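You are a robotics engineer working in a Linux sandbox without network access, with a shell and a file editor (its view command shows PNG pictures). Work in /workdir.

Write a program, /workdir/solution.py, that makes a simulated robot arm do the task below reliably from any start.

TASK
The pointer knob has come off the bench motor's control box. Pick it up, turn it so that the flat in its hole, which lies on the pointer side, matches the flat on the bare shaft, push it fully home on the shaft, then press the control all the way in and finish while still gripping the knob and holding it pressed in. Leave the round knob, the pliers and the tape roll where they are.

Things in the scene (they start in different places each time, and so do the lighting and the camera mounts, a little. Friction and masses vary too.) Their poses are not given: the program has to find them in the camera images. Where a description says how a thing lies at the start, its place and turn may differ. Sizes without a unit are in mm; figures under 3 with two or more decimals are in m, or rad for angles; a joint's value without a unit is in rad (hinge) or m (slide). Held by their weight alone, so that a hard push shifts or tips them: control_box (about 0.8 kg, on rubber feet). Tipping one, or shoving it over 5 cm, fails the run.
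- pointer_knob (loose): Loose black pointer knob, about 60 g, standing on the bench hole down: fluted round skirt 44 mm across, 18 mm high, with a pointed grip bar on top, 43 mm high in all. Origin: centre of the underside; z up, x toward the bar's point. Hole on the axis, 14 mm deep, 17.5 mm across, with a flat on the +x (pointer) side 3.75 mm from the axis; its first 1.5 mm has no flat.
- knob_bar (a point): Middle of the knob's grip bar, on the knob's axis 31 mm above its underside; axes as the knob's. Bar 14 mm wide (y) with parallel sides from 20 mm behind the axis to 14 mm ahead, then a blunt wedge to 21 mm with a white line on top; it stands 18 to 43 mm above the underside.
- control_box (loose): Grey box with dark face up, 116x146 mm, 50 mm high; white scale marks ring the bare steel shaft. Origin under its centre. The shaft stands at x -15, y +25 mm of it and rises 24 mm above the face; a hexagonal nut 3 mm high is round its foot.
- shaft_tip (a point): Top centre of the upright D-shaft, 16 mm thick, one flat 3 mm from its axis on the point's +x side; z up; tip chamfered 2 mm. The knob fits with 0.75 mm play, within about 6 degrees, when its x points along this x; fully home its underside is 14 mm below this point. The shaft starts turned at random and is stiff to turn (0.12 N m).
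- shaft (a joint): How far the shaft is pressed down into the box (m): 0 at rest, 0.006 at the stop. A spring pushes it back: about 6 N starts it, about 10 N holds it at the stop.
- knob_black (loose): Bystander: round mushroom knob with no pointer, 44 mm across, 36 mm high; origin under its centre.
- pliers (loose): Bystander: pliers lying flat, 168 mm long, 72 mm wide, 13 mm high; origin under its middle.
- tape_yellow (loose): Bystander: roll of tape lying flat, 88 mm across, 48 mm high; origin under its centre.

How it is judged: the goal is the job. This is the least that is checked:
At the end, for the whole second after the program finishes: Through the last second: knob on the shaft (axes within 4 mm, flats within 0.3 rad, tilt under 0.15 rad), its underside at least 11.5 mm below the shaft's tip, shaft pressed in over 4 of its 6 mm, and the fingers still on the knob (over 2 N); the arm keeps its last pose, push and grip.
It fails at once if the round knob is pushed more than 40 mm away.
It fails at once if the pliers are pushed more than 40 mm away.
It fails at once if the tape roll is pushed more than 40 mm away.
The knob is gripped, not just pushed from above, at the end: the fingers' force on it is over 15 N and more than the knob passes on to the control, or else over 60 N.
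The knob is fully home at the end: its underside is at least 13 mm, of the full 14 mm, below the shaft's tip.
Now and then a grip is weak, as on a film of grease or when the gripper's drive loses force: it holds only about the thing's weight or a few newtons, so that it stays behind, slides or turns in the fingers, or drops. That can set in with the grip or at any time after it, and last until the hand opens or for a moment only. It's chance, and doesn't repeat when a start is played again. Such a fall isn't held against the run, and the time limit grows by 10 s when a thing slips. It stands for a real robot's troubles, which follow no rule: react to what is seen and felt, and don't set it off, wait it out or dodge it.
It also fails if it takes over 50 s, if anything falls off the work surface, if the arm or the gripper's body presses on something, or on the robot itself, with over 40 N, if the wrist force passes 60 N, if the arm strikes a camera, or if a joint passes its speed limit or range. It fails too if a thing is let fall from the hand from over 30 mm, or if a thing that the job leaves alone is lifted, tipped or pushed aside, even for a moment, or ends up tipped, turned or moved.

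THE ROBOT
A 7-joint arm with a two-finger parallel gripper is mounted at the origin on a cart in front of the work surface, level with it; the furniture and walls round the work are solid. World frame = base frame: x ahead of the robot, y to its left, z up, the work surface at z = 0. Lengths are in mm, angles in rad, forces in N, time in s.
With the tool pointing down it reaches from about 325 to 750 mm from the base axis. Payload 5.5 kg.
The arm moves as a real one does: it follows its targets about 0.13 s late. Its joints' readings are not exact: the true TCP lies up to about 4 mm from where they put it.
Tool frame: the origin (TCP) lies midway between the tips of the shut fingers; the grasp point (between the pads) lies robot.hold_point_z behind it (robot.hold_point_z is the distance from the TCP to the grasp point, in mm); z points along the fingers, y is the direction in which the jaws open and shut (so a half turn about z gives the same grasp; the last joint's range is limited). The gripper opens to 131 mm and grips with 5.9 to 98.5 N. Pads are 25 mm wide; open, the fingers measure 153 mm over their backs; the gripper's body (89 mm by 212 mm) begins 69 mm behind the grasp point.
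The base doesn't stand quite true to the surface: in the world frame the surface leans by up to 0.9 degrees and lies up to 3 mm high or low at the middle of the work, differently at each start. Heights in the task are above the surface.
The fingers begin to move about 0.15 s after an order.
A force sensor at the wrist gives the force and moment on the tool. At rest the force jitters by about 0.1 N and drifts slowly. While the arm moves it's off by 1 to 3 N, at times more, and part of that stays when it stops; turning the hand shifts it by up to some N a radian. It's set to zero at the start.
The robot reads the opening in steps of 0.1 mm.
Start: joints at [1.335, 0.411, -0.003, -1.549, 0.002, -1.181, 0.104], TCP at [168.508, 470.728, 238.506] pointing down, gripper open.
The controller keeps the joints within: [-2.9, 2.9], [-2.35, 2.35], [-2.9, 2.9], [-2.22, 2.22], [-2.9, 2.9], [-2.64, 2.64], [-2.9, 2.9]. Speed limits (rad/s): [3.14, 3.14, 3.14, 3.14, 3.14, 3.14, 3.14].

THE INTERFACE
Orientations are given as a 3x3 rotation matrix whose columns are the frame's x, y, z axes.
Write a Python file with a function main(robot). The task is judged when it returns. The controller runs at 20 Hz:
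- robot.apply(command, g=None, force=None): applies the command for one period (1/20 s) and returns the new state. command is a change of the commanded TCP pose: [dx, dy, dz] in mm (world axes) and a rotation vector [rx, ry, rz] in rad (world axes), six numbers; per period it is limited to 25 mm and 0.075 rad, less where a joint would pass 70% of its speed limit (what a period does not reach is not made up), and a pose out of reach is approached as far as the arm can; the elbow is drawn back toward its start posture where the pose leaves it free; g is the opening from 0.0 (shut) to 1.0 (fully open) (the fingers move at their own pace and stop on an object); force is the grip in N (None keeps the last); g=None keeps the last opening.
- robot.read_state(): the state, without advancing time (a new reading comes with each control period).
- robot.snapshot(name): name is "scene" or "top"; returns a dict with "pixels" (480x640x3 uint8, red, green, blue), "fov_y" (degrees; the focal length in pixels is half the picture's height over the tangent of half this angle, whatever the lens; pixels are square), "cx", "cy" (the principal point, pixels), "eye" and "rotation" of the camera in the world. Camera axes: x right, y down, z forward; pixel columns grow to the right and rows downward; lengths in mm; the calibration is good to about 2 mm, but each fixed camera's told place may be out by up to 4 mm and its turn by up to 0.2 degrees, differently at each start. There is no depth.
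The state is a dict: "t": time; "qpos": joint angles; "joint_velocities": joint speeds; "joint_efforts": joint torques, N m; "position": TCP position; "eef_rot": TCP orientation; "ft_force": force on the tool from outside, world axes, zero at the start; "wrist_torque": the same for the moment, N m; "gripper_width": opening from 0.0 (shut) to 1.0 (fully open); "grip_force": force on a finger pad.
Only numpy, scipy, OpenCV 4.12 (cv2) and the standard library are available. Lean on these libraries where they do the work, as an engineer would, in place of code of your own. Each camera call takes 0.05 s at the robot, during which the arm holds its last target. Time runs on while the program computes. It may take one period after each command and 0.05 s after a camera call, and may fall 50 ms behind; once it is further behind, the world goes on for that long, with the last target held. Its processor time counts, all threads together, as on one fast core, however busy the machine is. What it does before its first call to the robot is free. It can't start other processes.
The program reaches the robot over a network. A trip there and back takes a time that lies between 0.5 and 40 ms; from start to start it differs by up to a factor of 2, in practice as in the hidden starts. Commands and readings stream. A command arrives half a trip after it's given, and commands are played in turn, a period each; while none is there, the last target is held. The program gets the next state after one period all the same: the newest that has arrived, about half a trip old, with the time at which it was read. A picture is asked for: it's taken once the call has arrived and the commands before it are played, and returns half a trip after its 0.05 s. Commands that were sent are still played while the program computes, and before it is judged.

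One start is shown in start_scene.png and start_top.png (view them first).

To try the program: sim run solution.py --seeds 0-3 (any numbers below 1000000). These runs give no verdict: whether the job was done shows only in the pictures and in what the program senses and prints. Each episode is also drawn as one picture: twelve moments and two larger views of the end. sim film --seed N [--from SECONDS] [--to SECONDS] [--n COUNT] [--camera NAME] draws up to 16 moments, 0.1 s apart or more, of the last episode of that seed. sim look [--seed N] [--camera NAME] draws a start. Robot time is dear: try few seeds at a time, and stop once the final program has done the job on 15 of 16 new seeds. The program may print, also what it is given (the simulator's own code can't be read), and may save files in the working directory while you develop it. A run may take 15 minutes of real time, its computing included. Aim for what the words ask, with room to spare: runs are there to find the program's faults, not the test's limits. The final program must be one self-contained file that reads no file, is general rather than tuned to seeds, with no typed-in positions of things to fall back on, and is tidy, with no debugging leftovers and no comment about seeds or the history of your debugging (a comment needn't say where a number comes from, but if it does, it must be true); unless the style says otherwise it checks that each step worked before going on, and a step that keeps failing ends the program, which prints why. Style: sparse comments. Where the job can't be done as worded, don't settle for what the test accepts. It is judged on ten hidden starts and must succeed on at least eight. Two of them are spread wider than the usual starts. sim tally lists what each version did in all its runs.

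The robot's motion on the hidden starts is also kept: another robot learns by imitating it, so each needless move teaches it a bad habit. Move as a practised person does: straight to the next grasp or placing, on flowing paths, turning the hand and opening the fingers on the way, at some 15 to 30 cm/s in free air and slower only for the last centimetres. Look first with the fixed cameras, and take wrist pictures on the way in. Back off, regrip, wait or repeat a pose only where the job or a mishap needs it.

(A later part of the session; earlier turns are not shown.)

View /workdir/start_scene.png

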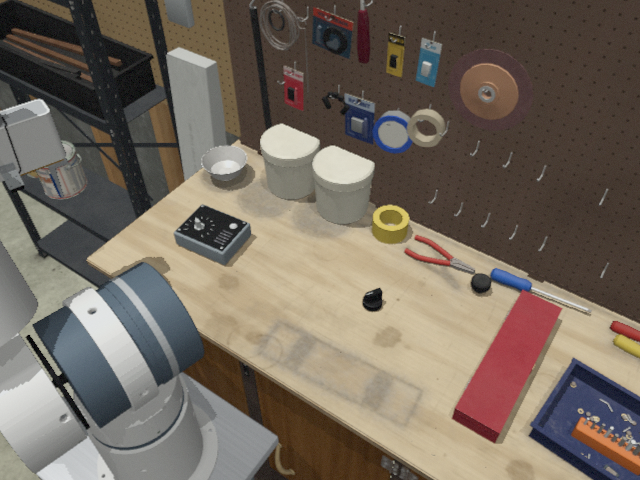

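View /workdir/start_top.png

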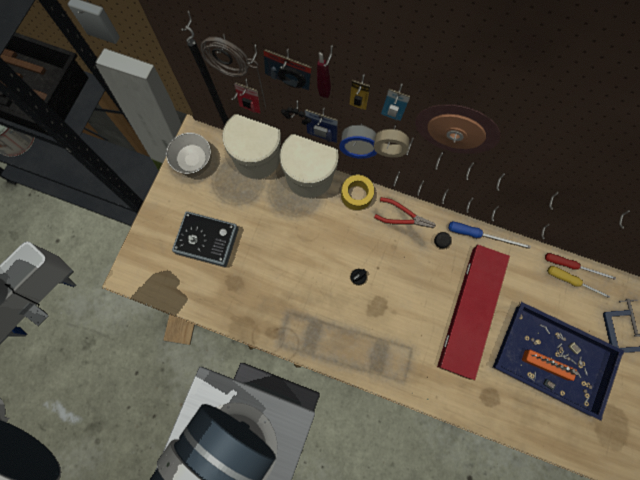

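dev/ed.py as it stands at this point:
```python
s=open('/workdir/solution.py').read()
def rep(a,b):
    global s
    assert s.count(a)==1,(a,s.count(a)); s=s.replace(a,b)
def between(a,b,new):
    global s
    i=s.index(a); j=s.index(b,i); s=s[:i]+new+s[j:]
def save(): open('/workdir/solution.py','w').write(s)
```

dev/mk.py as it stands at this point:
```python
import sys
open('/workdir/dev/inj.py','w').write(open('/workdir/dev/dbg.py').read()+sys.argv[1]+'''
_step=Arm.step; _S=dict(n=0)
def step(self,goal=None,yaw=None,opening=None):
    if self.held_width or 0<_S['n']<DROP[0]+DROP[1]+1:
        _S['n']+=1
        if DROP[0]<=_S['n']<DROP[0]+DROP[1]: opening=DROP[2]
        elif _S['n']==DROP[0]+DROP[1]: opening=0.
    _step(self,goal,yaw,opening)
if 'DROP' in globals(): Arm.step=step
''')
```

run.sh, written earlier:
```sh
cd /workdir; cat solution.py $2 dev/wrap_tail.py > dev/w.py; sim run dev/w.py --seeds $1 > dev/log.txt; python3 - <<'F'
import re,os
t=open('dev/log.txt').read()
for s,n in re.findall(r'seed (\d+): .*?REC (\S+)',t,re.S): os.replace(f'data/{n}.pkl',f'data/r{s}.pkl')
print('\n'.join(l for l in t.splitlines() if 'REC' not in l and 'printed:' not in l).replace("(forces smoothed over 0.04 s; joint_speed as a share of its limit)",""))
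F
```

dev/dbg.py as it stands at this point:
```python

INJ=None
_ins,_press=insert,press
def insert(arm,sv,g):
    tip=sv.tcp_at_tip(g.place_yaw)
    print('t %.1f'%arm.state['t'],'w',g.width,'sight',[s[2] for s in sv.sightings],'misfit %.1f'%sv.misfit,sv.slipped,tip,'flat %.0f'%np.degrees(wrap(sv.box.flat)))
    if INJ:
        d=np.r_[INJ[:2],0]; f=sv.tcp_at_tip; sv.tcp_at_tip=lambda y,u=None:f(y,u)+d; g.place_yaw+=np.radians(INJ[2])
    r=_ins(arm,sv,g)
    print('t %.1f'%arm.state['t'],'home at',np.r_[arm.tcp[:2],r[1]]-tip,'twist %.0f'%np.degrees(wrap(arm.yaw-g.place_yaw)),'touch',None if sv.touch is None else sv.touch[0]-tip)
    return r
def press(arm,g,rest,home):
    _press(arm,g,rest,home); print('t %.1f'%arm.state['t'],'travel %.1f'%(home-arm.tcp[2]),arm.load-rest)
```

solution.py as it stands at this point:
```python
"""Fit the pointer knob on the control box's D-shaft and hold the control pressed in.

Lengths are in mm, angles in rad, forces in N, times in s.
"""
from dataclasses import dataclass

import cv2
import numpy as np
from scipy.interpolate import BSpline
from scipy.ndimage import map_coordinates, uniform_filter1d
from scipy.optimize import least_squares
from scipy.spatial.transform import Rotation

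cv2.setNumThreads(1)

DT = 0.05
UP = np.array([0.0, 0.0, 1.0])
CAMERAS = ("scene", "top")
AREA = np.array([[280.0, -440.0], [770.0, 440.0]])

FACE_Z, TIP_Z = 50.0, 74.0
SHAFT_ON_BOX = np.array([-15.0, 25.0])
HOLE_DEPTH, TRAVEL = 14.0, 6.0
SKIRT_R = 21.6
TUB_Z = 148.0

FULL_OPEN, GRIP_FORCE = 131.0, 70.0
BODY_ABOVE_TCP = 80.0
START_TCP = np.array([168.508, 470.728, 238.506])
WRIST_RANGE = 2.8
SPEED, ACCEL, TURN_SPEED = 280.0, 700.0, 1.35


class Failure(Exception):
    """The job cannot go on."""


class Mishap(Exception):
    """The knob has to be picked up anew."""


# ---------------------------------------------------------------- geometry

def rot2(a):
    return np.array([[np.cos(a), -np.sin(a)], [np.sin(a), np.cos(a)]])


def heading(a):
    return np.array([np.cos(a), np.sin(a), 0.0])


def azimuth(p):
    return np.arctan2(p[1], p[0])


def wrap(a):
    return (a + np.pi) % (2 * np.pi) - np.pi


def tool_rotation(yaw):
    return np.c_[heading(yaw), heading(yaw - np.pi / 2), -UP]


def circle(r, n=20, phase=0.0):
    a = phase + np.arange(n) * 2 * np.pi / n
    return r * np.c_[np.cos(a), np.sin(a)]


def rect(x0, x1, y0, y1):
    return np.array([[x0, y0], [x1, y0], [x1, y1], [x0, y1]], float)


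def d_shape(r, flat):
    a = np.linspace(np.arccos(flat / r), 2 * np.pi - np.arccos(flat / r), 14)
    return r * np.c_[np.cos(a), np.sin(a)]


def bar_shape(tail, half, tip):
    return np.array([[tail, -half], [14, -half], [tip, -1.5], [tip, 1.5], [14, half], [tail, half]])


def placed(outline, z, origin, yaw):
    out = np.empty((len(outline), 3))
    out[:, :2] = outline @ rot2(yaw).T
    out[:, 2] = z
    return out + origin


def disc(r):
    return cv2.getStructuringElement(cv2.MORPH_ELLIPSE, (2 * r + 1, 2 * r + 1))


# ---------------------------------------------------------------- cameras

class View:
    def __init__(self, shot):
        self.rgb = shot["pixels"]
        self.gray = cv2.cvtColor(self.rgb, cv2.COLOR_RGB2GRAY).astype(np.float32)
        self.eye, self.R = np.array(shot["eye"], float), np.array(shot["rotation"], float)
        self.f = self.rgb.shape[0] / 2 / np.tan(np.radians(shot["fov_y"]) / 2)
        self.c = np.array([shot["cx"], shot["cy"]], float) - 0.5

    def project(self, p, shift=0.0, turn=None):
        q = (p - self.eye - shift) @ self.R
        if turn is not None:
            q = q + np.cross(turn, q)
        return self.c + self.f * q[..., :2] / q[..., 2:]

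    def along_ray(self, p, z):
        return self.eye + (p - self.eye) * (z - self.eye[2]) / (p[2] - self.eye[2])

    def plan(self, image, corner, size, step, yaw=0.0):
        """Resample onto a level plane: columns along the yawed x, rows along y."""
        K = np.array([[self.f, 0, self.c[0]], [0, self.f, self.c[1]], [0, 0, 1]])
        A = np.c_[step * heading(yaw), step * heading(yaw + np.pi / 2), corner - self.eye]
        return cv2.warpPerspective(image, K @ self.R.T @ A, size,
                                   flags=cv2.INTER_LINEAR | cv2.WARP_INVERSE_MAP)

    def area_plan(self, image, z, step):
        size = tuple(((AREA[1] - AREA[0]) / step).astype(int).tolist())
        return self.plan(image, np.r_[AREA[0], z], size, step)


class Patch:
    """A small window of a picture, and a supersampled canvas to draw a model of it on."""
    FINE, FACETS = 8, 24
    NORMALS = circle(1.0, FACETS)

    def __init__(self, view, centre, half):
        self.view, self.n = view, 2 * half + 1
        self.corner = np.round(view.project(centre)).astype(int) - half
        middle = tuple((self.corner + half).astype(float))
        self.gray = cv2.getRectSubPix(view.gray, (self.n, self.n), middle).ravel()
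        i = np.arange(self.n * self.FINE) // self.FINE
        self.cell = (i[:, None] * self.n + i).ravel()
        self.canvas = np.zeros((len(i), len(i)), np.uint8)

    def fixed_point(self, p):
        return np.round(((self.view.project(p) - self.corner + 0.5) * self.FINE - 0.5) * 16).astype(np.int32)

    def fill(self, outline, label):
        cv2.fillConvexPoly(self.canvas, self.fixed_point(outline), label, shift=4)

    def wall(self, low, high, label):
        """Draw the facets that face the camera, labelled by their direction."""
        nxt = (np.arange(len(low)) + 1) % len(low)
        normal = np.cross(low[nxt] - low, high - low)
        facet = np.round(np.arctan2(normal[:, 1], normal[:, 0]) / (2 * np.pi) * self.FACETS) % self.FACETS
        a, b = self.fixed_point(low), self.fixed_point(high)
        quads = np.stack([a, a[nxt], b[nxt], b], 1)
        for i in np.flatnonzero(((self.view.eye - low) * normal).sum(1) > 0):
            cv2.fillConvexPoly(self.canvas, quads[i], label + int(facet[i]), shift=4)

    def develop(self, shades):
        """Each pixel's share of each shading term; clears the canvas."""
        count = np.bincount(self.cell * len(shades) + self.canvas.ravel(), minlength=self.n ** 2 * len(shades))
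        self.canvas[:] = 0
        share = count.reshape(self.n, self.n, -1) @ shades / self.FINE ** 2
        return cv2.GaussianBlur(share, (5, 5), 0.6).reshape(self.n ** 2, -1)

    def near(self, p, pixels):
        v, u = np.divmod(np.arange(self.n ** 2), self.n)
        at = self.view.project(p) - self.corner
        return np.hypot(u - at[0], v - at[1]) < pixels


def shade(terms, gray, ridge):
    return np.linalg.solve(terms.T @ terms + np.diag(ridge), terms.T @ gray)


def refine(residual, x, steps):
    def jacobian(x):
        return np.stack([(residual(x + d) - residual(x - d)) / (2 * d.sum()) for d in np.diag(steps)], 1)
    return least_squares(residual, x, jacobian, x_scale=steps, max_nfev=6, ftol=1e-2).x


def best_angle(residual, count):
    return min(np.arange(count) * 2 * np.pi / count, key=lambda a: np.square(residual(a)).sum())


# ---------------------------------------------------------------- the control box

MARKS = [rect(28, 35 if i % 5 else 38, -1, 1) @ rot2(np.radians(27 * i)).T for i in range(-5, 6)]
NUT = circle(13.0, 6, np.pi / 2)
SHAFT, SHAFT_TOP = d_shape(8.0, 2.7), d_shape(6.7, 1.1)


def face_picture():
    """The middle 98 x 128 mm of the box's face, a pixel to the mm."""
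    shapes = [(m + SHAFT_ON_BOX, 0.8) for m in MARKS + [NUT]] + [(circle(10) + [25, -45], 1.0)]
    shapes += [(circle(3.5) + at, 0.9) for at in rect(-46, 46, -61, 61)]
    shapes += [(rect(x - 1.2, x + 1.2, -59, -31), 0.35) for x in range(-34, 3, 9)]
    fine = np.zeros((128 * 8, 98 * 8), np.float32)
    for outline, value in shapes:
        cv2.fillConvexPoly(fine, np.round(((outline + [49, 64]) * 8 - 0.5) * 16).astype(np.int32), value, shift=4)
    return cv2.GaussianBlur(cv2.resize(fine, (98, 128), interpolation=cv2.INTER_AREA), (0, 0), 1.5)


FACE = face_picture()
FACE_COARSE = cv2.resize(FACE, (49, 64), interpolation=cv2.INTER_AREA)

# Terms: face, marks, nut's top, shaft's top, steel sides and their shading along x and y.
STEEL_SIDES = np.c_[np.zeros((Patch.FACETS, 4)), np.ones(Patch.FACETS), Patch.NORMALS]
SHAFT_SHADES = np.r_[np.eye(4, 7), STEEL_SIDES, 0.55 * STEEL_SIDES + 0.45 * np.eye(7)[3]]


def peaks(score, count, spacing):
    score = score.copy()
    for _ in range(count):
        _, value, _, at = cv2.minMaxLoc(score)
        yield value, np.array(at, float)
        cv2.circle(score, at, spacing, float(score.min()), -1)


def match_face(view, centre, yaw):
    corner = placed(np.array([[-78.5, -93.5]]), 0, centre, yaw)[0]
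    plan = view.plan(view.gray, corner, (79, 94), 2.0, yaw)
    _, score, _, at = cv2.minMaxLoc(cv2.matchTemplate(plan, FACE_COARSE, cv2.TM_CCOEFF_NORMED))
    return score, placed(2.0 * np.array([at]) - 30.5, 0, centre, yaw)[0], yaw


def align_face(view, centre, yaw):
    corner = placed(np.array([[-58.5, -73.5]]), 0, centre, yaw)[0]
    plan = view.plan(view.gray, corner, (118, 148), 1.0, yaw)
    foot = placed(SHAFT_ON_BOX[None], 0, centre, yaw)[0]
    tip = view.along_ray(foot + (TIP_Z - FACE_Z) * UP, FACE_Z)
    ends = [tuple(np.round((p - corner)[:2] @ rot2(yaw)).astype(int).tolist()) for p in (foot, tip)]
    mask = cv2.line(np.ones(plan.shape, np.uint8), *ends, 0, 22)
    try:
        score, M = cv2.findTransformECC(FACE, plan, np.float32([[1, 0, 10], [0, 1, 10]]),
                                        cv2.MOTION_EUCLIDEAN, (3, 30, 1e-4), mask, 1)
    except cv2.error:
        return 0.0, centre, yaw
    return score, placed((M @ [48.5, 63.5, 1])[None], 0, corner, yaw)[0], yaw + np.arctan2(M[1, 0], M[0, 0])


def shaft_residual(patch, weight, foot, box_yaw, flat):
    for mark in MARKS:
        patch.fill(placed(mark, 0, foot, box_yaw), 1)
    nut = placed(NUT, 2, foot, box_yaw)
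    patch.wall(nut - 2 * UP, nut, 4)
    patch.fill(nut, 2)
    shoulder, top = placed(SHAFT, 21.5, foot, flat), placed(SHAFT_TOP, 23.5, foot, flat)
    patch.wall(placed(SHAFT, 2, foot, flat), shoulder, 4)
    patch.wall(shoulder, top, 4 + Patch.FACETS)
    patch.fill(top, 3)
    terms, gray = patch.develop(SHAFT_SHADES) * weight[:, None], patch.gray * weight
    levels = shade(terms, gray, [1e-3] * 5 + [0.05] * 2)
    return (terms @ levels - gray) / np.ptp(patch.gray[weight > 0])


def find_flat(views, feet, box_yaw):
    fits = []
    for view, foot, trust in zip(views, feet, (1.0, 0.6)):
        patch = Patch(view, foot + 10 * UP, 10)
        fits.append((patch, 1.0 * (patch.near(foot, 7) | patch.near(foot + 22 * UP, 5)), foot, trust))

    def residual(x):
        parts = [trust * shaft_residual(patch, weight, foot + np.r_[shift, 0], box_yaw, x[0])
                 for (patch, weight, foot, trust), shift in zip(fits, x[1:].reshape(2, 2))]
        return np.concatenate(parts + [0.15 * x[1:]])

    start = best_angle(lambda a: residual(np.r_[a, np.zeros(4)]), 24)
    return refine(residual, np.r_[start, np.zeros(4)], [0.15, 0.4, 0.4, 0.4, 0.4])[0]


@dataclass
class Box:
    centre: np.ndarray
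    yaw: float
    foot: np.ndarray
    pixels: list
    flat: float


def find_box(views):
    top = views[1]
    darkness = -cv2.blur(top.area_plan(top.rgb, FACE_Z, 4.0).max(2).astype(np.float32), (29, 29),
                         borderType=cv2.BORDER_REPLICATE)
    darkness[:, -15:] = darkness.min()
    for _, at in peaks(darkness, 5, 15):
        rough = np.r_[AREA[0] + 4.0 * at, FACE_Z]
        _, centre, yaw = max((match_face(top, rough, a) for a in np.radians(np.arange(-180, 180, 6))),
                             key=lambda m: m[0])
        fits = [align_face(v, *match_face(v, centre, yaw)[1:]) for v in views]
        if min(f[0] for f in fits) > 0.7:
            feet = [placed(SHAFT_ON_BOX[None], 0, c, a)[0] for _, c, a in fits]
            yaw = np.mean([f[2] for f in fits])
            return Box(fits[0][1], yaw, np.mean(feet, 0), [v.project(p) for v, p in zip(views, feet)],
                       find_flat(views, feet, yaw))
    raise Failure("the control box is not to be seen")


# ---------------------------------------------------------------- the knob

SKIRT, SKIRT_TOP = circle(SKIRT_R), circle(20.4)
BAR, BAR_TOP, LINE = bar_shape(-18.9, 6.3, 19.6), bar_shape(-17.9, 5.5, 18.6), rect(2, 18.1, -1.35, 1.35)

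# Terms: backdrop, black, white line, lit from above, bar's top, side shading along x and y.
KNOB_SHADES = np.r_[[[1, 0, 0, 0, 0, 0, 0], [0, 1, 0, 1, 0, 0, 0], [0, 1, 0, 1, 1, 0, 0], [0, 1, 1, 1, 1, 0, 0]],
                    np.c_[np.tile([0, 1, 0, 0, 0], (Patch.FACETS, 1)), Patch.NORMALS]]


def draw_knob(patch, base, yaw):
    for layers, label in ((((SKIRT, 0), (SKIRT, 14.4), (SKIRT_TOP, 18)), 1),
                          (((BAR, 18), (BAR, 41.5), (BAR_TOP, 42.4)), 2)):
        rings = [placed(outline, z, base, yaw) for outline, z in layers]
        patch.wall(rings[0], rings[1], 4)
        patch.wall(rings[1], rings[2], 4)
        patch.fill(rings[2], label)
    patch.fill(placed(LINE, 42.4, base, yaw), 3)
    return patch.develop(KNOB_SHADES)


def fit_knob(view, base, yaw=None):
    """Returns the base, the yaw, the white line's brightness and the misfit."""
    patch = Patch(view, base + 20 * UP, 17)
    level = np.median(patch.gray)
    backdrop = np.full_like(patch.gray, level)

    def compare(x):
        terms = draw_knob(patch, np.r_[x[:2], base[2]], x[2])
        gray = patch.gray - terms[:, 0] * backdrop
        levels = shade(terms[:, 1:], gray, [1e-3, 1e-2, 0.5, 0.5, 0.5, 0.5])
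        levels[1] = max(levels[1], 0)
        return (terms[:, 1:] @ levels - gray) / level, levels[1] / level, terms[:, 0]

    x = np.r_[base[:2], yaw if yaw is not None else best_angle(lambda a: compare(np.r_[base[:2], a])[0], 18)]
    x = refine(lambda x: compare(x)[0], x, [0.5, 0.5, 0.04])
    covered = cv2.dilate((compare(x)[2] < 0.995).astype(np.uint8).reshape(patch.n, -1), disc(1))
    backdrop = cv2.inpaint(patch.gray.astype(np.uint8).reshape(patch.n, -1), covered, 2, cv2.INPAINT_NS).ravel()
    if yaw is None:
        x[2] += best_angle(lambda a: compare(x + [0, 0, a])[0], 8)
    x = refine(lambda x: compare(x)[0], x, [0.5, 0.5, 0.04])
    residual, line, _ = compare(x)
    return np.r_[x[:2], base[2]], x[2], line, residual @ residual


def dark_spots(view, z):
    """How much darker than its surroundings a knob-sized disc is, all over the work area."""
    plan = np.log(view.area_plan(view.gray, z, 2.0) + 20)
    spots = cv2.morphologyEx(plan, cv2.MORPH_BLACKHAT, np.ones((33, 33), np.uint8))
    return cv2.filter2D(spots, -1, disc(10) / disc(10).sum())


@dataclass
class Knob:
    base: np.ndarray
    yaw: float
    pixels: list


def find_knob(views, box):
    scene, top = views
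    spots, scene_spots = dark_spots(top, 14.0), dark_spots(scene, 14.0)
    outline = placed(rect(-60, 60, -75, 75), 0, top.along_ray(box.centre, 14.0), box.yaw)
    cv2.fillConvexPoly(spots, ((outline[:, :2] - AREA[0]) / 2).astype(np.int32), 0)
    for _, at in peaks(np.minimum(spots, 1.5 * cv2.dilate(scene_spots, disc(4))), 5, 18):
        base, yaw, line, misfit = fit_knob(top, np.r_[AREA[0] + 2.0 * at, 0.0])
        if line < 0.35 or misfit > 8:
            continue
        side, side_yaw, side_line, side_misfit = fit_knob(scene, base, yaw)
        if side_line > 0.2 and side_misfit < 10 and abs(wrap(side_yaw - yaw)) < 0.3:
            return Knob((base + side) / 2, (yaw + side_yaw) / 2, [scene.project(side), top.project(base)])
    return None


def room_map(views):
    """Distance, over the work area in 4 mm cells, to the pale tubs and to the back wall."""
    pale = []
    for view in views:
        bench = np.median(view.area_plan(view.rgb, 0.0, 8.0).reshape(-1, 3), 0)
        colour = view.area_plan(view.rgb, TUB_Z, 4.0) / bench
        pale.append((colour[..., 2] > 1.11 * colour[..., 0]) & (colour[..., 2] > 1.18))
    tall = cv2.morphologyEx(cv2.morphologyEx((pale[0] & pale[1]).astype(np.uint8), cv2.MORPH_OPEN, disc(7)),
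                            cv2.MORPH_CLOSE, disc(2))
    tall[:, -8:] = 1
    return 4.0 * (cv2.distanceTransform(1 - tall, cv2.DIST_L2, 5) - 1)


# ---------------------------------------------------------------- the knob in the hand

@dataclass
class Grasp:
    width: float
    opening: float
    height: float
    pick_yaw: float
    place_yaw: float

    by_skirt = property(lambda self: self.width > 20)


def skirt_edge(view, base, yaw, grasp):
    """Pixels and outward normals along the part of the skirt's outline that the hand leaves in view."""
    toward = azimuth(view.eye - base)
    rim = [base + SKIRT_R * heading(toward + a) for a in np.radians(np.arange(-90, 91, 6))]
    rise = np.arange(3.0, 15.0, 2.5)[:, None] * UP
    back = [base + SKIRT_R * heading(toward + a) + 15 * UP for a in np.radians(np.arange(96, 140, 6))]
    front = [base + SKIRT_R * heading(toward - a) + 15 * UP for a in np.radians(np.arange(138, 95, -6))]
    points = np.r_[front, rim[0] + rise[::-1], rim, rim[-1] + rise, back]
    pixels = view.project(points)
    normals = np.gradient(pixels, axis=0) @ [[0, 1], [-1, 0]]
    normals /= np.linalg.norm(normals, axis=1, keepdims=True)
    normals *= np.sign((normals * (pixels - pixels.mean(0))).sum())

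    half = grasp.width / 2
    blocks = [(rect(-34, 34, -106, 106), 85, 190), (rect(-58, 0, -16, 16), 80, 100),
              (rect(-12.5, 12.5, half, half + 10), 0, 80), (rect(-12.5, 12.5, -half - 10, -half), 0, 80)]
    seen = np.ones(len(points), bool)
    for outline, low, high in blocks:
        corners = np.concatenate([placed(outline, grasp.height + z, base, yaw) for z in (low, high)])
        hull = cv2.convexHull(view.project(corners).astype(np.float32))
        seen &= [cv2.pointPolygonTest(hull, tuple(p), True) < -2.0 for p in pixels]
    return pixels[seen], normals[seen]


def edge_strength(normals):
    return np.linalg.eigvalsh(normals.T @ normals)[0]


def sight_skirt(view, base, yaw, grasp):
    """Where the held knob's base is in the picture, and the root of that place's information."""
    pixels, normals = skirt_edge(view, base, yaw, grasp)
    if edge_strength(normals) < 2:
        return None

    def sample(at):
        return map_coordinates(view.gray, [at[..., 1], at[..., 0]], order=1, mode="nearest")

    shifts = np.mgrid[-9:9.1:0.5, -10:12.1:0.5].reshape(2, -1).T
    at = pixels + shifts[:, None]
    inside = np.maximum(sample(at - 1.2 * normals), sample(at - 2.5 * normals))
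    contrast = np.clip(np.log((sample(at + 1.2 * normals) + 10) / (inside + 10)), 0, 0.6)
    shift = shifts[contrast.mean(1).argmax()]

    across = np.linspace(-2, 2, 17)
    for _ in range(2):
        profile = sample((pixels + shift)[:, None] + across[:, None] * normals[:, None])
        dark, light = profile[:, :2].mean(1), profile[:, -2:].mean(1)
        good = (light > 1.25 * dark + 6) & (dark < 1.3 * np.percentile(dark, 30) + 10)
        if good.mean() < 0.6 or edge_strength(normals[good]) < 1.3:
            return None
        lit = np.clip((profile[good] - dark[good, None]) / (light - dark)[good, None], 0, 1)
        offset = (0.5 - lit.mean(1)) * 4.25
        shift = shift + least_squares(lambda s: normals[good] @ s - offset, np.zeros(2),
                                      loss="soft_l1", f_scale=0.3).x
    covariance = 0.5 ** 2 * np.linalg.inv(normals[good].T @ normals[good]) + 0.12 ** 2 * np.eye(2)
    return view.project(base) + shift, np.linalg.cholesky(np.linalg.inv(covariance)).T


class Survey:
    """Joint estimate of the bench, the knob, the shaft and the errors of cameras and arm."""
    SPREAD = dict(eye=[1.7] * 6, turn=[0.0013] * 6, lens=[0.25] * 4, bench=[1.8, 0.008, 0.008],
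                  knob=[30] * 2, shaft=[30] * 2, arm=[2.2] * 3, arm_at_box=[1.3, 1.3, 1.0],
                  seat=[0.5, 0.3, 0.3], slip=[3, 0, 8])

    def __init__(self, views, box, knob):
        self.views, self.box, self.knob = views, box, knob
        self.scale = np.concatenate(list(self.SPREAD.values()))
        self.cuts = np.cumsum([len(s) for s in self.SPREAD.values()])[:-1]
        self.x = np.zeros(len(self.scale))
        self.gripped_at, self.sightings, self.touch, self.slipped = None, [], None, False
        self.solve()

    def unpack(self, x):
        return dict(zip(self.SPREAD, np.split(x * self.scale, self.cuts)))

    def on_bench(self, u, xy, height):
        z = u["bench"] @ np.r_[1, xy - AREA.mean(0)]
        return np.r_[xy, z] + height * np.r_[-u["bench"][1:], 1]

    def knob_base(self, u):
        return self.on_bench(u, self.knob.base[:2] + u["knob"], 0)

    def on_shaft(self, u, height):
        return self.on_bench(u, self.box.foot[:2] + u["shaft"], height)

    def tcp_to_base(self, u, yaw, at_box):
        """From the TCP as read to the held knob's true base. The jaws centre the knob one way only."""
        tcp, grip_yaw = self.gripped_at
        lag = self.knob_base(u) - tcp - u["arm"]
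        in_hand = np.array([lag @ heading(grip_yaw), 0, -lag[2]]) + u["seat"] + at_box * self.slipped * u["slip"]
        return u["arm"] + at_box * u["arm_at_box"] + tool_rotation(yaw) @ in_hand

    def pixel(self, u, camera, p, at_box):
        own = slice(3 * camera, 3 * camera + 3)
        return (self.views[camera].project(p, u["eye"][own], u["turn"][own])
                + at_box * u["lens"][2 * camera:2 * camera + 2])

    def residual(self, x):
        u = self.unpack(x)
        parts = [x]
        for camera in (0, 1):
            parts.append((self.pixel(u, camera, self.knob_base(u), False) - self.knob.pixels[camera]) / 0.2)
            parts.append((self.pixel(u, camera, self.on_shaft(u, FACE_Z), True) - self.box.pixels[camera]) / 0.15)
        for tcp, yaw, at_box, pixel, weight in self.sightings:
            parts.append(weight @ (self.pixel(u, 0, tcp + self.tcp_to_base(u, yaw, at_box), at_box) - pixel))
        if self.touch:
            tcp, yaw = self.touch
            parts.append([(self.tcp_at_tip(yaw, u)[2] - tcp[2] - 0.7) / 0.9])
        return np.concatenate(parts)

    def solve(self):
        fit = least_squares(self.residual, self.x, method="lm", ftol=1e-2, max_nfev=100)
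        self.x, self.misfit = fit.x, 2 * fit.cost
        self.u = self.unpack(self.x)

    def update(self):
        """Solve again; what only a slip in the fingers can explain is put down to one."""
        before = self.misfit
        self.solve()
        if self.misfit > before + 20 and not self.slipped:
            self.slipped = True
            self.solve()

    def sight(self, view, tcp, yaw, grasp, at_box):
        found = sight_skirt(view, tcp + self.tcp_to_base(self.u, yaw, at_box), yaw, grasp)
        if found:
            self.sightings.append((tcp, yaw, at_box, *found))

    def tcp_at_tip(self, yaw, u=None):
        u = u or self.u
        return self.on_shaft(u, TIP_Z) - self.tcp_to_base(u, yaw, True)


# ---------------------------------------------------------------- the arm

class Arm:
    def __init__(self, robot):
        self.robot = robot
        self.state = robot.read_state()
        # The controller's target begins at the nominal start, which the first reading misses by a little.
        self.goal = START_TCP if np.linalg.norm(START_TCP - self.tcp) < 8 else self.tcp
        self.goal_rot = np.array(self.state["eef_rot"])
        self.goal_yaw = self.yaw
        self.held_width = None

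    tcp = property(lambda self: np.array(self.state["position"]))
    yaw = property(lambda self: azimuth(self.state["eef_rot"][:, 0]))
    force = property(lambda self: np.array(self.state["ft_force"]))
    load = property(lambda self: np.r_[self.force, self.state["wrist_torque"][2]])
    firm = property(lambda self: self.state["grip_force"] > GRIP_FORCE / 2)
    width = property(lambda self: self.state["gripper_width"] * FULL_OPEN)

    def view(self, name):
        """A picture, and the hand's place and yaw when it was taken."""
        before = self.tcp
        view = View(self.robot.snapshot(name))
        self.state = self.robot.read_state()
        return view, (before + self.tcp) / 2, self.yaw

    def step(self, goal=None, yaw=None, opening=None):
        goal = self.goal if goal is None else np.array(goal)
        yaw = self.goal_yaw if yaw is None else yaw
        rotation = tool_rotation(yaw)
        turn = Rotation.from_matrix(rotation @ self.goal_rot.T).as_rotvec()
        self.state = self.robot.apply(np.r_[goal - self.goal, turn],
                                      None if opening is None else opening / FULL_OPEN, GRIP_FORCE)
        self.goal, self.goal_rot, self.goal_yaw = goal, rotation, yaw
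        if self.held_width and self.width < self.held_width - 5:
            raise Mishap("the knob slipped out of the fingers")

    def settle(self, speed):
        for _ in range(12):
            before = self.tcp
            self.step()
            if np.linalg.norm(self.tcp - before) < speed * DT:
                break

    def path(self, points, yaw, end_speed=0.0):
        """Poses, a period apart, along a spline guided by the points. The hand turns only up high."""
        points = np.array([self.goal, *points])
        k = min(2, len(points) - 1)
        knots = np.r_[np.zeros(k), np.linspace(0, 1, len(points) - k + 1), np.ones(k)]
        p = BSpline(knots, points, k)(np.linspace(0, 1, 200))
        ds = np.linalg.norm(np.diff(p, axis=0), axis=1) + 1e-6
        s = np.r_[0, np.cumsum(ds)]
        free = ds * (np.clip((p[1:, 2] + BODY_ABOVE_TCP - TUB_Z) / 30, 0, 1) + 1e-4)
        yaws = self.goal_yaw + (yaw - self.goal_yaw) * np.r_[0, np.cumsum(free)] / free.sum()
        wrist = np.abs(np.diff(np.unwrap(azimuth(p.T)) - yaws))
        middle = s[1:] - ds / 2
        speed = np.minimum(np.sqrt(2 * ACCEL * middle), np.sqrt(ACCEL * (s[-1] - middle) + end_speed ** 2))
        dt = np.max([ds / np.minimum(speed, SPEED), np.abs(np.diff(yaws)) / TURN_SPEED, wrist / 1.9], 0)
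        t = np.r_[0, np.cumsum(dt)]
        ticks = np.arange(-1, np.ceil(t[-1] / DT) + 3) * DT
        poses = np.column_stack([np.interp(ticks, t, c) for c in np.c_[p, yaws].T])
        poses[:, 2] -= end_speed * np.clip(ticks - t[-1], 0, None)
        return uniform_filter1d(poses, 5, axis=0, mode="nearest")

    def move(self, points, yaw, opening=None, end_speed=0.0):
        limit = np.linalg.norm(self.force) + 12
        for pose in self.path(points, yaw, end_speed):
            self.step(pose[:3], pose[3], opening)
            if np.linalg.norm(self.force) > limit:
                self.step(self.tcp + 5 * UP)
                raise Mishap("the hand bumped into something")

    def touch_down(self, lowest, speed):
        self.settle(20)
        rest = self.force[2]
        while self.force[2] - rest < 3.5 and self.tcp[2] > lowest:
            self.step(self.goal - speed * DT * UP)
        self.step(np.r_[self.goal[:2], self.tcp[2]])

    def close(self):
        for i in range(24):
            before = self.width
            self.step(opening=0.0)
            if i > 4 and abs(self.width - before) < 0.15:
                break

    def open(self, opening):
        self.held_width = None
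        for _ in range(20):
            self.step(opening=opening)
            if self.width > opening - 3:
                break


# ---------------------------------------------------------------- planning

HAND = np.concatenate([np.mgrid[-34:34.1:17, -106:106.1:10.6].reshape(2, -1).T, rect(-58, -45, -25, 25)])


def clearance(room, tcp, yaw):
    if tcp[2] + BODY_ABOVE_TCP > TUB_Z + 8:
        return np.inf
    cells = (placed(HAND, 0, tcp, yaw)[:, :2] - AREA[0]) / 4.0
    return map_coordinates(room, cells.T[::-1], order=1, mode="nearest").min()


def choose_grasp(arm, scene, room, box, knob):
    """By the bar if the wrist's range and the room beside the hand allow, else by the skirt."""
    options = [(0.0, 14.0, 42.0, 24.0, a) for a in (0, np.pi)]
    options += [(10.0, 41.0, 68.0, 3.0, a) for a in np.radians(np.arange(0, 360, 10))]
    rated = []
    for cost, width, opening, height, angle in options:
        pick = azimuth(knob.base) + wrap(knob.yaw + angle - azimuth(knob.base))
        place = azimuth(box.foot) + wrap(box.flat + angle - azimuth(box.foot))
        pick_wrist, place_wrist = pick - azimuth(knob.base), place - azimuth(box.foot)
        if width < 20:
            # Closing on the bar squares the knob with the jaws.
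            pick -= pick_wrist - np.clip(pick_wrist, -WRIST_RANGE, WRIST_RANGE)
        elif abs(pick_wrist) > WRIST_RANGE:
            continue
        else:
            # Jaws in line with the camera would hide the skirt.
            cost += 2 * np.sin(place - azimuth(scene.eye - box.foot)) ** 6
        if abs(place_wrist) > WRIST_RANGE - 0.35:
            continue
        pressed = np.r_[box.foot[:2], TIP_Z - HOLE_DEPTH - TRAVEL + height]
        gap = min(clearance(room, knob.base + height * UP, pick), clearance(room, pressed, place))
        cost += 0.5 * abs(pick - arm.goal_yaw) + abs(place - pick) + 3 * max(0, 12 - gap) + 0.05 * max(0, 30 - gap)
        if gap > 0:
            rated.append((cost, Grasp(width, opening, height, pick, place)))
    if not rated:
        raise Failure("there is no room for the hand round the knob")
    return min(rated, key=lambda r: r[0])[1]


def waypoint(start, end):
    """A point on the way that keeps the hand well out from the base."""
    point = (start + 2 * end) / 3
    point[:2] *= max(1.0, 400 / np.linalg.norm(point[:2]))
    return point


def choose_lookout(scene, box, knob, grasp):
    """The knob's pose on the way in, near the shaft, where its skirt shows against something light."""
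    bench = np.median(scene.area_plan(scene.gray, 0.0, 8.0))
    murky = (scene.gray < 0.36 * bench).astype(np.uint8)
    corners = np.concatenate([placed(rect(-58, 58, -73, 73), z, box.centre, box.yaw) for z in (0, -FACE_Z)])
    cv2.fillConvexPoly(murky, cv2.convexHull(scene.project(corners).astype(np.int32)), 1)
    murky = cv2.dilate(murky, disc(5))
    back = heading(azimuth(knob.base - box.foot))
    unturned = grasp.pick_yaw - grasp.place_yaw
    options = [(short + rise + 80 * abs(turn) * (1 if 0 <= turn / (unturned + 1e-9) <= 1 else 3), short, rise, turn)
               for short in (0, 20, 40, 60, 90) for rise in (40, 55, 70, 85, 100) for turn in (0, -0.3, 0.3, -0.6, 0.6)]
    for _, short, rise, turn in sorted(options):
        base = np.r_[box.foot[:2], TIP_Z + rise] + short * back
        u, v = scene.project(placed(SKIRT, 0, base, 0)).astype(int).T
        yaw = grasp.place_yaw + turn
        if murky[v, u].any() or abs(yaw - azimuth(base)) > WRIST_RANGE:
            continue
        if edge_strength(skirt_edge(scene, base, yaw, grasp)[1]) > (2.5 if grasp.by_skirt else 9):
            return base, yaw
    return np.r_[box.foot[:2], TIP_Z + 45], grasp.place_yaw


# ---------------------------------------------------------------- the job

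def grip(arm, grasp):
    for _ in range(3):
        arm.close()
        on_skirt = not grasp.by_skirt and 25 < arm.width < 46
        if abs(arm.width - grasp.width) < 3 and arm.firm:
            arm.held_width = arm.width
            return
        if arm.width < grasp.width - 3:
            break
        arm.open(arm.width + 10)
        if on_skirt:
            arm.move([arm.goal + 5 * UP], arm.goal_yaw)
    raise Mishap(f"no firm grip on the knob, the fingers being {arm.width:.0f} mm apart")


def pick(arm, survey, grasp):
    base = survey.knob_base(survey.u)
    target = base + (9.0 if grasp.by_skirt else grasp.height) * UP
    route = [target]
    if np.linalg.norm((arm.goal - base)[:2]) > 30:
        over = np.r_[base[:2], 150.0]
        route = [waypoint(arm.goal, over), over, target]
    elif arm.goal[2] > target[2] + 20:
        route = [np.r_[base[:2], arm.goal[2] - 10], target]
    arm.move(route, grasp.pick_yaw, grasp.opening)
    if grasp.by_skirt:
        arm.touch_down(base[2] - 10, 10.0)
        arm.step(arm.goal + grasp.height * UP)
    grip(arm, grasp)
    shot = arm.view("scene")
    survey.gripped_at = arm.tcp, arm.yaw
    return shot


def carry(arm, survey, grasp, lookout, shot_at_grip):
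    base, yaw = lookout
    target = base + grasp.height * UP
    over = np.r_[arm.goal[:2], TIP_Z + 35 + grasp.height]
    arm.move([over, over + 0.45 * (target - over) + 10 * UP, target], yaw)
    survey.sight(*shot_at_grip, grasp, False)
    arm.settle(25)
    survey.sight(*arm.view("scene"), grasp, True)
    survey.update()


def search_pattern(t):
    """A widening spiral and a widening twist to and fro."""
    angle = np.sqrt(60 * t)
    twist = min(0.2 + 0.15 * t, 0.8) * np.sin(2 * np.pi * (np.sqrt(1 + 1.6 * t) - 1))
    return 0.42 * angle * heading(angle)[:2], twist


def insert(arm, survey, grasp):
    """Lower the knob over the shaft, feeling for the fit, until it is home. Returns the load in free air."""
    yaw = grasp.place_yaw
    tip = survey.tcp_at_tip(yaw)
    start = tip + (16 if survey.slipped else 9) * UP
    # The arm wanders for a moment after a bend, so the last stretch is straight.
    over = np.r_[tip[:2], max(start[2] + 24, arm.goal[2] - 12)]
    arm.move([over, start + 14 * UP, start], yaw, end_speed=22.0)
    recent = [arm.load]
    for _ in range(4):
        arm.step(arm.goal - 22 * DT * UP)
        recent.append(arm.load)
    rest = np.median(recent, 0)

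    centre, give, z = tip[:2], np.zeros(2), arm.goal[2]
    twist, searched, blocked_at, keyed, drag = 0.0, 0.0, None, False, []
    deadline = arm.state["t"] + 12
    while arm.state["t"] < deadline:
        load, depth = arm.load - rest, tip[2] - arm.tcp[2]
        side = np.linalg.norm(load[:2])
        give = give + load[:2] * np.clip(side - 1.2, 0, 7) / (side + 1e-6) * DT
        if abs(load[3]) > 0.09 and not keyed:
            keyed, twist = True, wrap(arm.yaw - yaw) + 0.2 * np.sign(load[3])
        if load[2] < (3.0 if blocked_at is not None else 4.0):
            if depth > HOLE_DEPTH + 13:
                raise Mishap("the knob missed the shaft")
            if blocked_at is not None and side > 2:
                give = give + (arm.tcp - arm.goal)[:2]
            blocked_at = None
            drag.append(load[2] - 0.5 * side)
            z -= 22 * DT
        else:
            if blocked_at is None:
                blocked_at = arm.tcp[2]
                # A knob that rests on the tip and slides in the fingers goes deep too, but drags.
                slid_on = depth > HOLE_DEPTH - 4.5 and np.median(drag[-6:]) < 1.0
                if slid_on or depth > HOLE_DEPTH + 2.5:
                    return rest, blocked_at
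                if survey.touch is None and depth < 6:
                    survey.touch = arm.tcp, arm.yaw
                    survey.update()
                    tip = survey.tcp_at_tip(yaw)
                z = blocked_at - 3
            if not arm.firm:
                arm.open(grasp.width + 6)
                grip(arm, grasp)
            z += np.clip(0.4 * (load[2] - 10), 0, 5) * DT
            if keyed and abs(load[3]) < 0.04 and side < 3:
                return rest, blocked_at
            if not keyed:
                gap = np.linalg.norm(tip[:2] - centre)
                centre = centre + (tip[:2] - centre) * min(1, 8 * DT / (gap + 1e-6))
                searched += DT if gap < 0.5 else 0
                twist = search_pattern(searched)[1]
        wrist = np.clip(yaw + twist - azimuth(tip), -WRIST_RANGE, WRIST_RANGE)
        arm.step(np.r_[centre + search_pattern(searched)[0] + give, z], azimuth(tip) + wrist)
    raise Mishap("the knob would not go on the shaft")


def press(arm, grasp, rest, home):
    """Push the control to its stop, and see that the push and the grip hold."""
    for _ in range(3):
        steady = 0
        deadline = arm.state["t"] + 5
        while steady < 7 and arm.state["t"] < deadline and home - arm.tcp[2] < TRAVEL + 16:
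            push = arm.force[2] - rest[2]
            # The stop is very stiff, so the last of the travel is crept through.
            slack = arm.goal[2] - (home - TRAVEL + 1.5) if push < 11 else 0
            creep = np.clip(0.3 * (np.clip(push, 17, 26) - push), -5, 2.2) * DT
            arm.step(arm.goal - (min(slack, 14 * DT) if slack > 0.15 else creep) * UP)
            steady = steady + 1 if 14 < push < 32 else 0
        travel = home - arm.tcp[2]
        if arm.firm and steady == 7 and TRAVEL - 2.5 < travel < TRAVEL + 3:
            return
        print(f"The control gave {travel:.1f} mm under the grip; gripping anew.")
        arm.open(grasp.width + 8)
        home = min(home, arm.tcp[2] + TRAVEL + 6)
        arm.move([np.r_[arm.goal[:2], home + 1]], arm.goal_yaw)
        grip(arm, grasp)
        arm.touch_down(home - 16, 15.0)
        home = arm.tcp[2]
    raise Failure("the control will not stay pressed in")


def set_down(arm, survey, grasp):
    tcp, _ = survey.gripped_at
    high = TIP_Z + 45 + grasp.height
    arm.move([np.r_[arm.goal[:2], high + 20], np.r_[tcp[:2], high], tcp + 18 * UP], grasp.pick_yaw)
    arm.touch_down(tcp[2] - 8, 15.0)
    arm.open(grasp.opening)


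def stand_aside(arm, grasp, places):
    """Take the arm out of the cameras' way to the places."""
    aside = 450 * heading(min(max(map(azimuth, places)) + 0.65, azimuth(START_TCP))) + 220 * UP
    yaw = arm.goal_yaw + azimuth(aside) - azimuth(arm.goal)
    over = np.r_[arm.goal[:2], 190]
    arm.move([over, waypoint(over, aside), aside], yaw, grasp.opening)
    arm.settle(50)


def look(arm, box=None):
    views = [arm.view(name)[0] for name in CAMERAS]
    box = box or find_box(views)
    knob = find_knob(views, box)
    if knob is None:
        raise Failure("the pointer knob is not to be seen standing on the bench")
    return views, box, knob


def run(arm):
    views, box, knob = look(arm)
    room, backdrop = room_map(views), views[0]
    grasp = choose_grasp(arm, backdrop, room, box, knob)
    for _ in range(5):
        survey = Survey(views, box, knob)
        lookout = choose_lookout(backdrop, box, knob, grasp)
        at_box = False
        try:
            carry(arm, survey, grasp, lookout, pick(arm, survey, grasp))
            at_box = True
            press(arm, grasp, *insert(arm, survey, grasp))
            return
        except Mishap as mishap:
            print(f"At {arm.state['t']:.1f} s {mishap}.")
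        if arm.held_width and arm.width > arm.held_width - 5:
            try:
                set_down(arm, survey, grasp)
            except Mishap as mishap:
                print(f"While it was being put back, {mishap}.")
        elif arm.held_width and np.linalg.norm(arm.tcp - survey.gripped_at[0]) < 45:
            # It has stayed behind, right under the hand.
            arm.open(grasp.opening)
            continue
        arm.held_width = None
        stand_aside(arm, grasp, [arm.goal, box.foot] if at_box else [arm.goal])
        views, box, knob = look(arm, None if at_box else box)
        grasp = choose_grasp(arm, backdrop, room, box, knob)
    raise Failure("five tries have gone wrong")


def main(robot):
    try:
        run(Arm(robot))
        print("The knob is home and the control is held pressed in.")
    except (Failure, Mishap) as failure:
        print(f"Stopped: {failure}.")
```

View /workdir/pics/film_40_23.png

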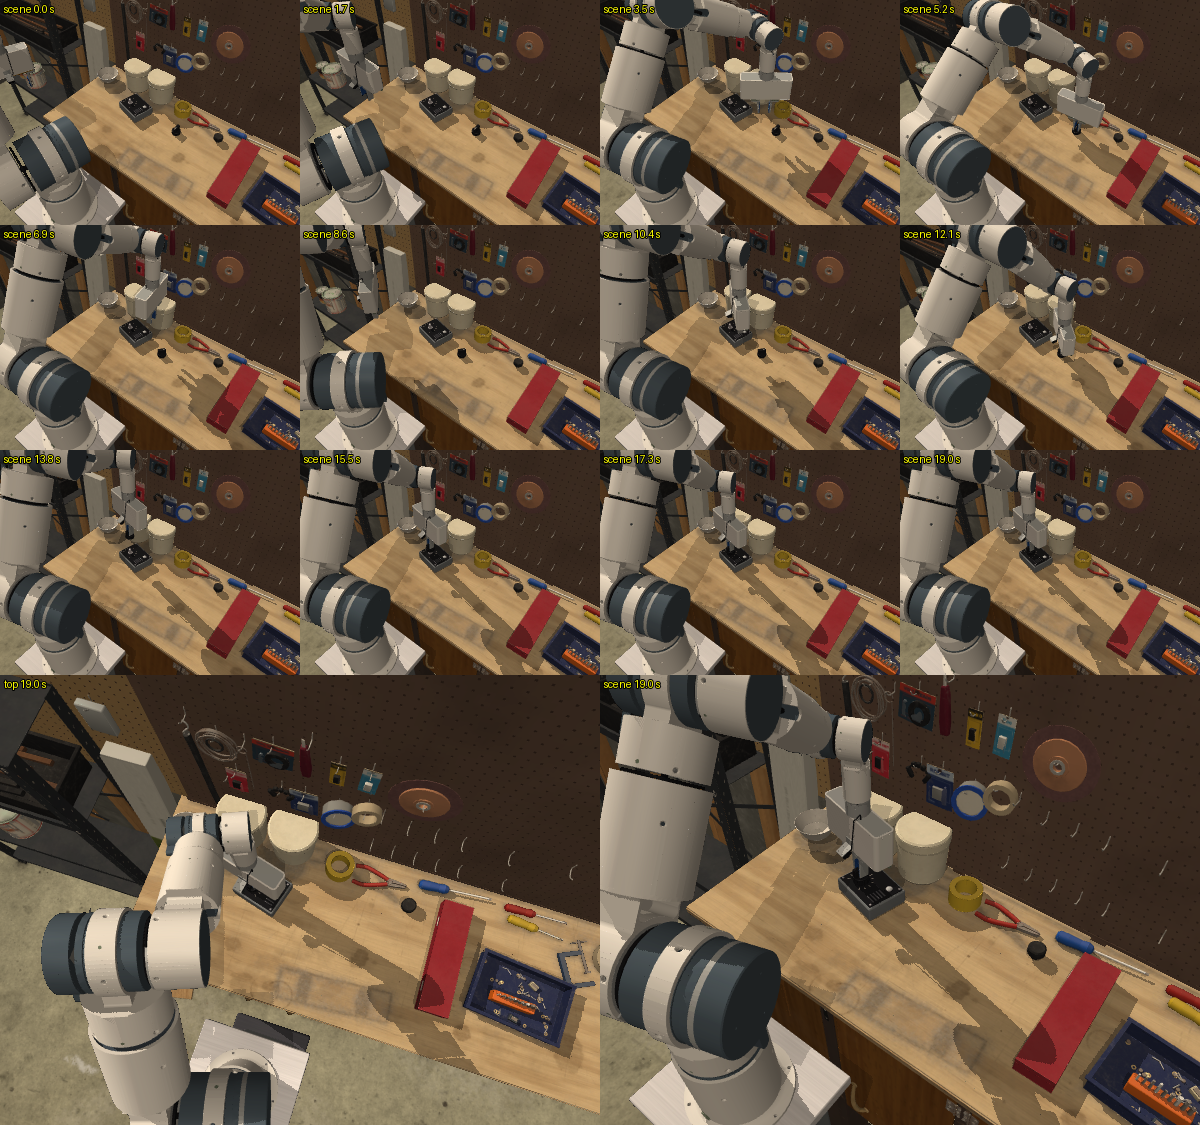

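```bash
cd /workdir; python3 - <<'E'
import sys; sys.path.insert(0,'dev')
from ed import *
between("def insert(arm","def press(",'''def approach(arm, survey, grasp):
    """Bring the knob down toward the shaft's tip, without stopping. Returns the load read in free air."""
    start = survey.tcp_at_tip(grasp.place_yaw) + (16 if survey.slipped else 9) * UP
    # The arm wanders for a moment after a bend, so the last stretch is straight.
    over = np.r_[start[:2], max(start[2] + 24, arm.goal[2] - 12)]
    arm.move([over, start + 14 * UP, start], grasp.place_yaw, end_speed=FEED)
    loads = [arm.load]
    for _ in range(4):
        arm.step(arm.goal - FEED * DT * UP)
        loads.append(arm.load)
    return np.median(loads, 0)


def insert(arm, survey, grasp, rest):
    """Feed the knob over the shaft, feeling for the fit. Returns the TCP's height at which it is home.

    While the knob is held up, the shaft's spring keeps a light push on it and snaps in once the fit is found.
    """
    yaw = grasp.place_yaw
    tip = survey.tcp_at_tip(yaw)
    centre, give, z, twist = tip[:2], np.zeros(2), arm.goal[2], 0.0
    last_z = onset = arm.tcp[2]
    searched, slid, blocked, keyed = 0.0, 0.0, False, False
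    deadline = arm.state["t"] + 10
    while arm.state["t"] < deadline:
        *sideways, push, torque = arm.load - rest
        side = np.linalg.norm(sideways)
        give = give + 1.5 * DT * np.array(sideways) * np.clip(side - 1.2, 0, 6) / (side + 1e-6)
        keyed = keyed or abs(torque) > 0.09
        if keyed:
            twist += 6 * DT * (torque - np.clip(torque, -0.03, 0.03))

        # Going down against a drag is the knob sliding up in a weak grip, not the shaft going in.
        drag = push - 0.6 * side
        if 1.0 < drag < 3.5:
            slid = np.clip(slid + last_z - arm.tcp[2], 0, 6.5)
        last_z = arm.tcp[2]
        if push < 4.5:
            onset = last_z
        depth = tip[2] - last_z

        if push < (3.0 if blocked else 4.0):
            if depth > HOLE_DEPTH + 13:
                raise Mishap("the knob missed the shaft")
            if blocked and side > 2:
                give = give + (arm.tcp - arm.goal)[:2]
            blocked = False
            z -= FEED * DT
        else:
            if not blocked:
                blocked, z = True, last_z - 3
                if survey.touch is None and depth < 6:
                    survey.touch = arm.tcp, arm.yaw
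                    survey.update()
                    tip = survey.tcp_at_tip(yaw)
            deep = tip[2] - onset - slid > HOLE_DEPTH - 4.5 or depth - slid > HOLE_DEPTH - 1
            if push > 4.5 and (deep or keyed) and side < 4 and abs(torque) < 0.07:
                return onset - 0.5
            if not arm.firm:
                arm.open(grasp.width + 6)
                grip(arm, grasp)
            z += np.clip(0.4 * (push - 10), 0, 5) * DT + np.clip(3 * (push - 6.5), -8, 0) * DT
            if not (keyed or deep):
                gap = np.linalg.norm(tip[:2] - centre)
                centre = centre + (tip[:2] - centre) * min(1, 8 * DT / (gap + 1e-6))
                searched += DT if gap < 0.5 else 0
                twist = search_pattern(searched)[1]
        wrist = np.clip(yaw + twist - azimuth(tip), -WRIST_RANGE, WRIST_RANGE)
        arm.step(np.r_[centre + search_pattern(searched)[0] + give, z], azimuth(tip) + wrist)
    if keyed and blocked:
        return onset
    raise Mishap("the knob would not go on the shaft")


''')
rep("SPEED, ACCEL, TURN_SPEED = 280.0, 700.0, 1.35","SPEED, ACCEL, TURN_SPEED, FEED = 280.0, 700.0, 1.35, 22.0")
rep("""            press(arm, grasp, *insert(arm, survey, grasp))
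""","""            rest = approach(arm, survey, grasp)
            press(arm, grasp, rest, insert(arm, survey, grasp, rest))
""")
rep("START_TCP - self.tcp) < 8","START_TCP - self.tcp) < 15")
rep("survey.gripped_at[0]) < 45","survey.gripped_at[0]) < 65")
rep("-5, 2.2) * DT","-5, 2.5) * DT")
rep("home - TRAVEL + 1.5","home - TRAVEL + 1.2")
rep("""    arm.move([np.r_[arm.goal[:2], high + 20], np.r_[tcp[:2], high], tcp + 18 * UP], grasp.pick_yaw)
""","""    here = arm.tcp
    arm.move([here + 25 * UP, np.r_[here[:2], max(high, here[2] + 40)], np.r_[tcp[:2], high], tcp + 18 * UP],
             grasp.pick_yaw)
""")
save()
E
cat > dev/dbg.py <<'E'

INJ=None
_app,_ins,_press=approach,insert,press
def approach(arm,sv,g):
    tip=sv.tip0=sv.tcp_at_tip(g.place_yaw)
    print('t %.1f'%arm.state['t'],'w',g.width,'sight',[s[2] for s in sv.sightings],'misfit %.1f'%sv.misfit,sv.slipped,tip,'flat %.0f'%np.degrees(wrap(sv.box.flat)))
    if INJ:
        d=np.r_[INJ[:2],0]; f=sv.tcp_at_tip; sv.tcp_at_tip=lambda y,u=None:f(y,u)+d; g.place_yaw+=np.radians(INJ[2])
    return _app(arm,sv,g)
def insert(arm,sv,g,rest):
    r=_ins(arm,sv,g,rest); tip=sv.tip0
    print('t %.1f'%arm.state['t'],'home at',np.r_[arm.tcp[:2],r]-tip,'twist %.0f'%np.degrees(wrap(arm.yaw-g.place_yaw)),'touch',None if sv.touch is None else sv.touch[0]-tip)
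    return r
def press(arm,g,rest,home):
    _press(arm,g,rest,home); print('t %.1f'%arm.state['t'],'travel %.1f'%(home-arm.tcp[2]),arm.load-rest)
E
r(){ python3 dev/mk.py "$2"; echo "== $2"; bash dev/run.sh $1 dev/inj.py | grep -v '^. run\|drawn'; }
r 21 "INJ=[4,-4,-20]"; r 24-25 "INJ=[-5,2,15]"; r 26 "INJ=[0,0,-40]"; r 27 "DROP=[1,3,22]"
```

```text
== INJ=[4,-4,-20]
seed 21: ran (12.3 s, 0.37 s of it while the program computed)
  peaks : {'wrist_N': 22.6, 'joint_speed': 0.3}
    t 6.2 w 14.0 sight [False, True] misfit 12.7 False [505.15 120.48  96.01] flat -8
    t 10.5 home at [ -0.53  -6.16 -13.73] twist 14 touch [ 3.51 -4.98  0.31]
    t 11.0 travel 6.0 [-4.95  3.56 16.69 -0.03]
    The knob is home and the control is held pressed in.
== INJ=[-5,2,15]
seed 24: ran (12.52 s, 0.27 s of it while the program computed)
  peaks : {'wrist_N': 26.24, 'joint_speed': 0.36}
    t 7.2 w 14.0 sight [False, True] misfit 11.9 False [ 553.39 -185.15   96.41] flat 23
    t 10.4 home at [  0.55   1.83 -14.89] twist -18 touch [-5.46  1.2  -1.92]
    t 11.2 travel 7.1 [-0.27  4.26 26.72 -0.01]
    The knob is home and the control is held pressed in.
seed 25: ran (16.5 s, 0.27 s of it while the program computed)
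  peaks : {'wrist_N': 19.44, 'joint_speed': 0.35}
    t 7.4 w 14.0 sight [True] misfit 1.4 False [435.29  57.31  96.21] flat -22
    t 14.5 home at [-4.78  6.61 -6.95] twist -23 touch [-4.59  1.95 -2.09]
    t 15.2 travel 5.3 [-0.71  1.54 19.66 -0.01]
    The knob is home and the control is held pressed in.
== INJ=[0,0,-40]
seed 26: ran (20.54 s, 0.46 s of it while the program computed)
  peaks : {'wrist_N': 19.1, 'joint_speed': 0.45}
    t 8.4 w 14.0 sight [False, True] misfit 7.4 False [430.78 121.89  96.05] flat -4
    t 11.7 home at [ 1.13 -2.06 -7.58] twist 10 touch [-0.55 -2.04 -2.44]
    The control gave 12.4 mm under the grip; gripping anew.
    t 19.2 travel 6.9 [-6.48 -3.78 17.53  0.07]
    The knob is home and the control is held pressed in.
== DROP=[1,3,22]
seed 27: ran (10.64 s, 0.27 s of it while the program computed)
  peaks : {'wrist_N': 35.05, 'joint_speed': 0.28}
    t 5.5 w 14.0 sight [False, True] misfit 6.6 False [539.97 -86.6   99.56] flat 18
    t 7.8 home at [-2.67 -1.41 -8.04] twist -0 touch [0.8  0.42 5.8 ]
    t 9.3 travel 6.7 [-2.03  2.77 27.25 -0.01]
    The knob is home and the control is held pressed in.
```

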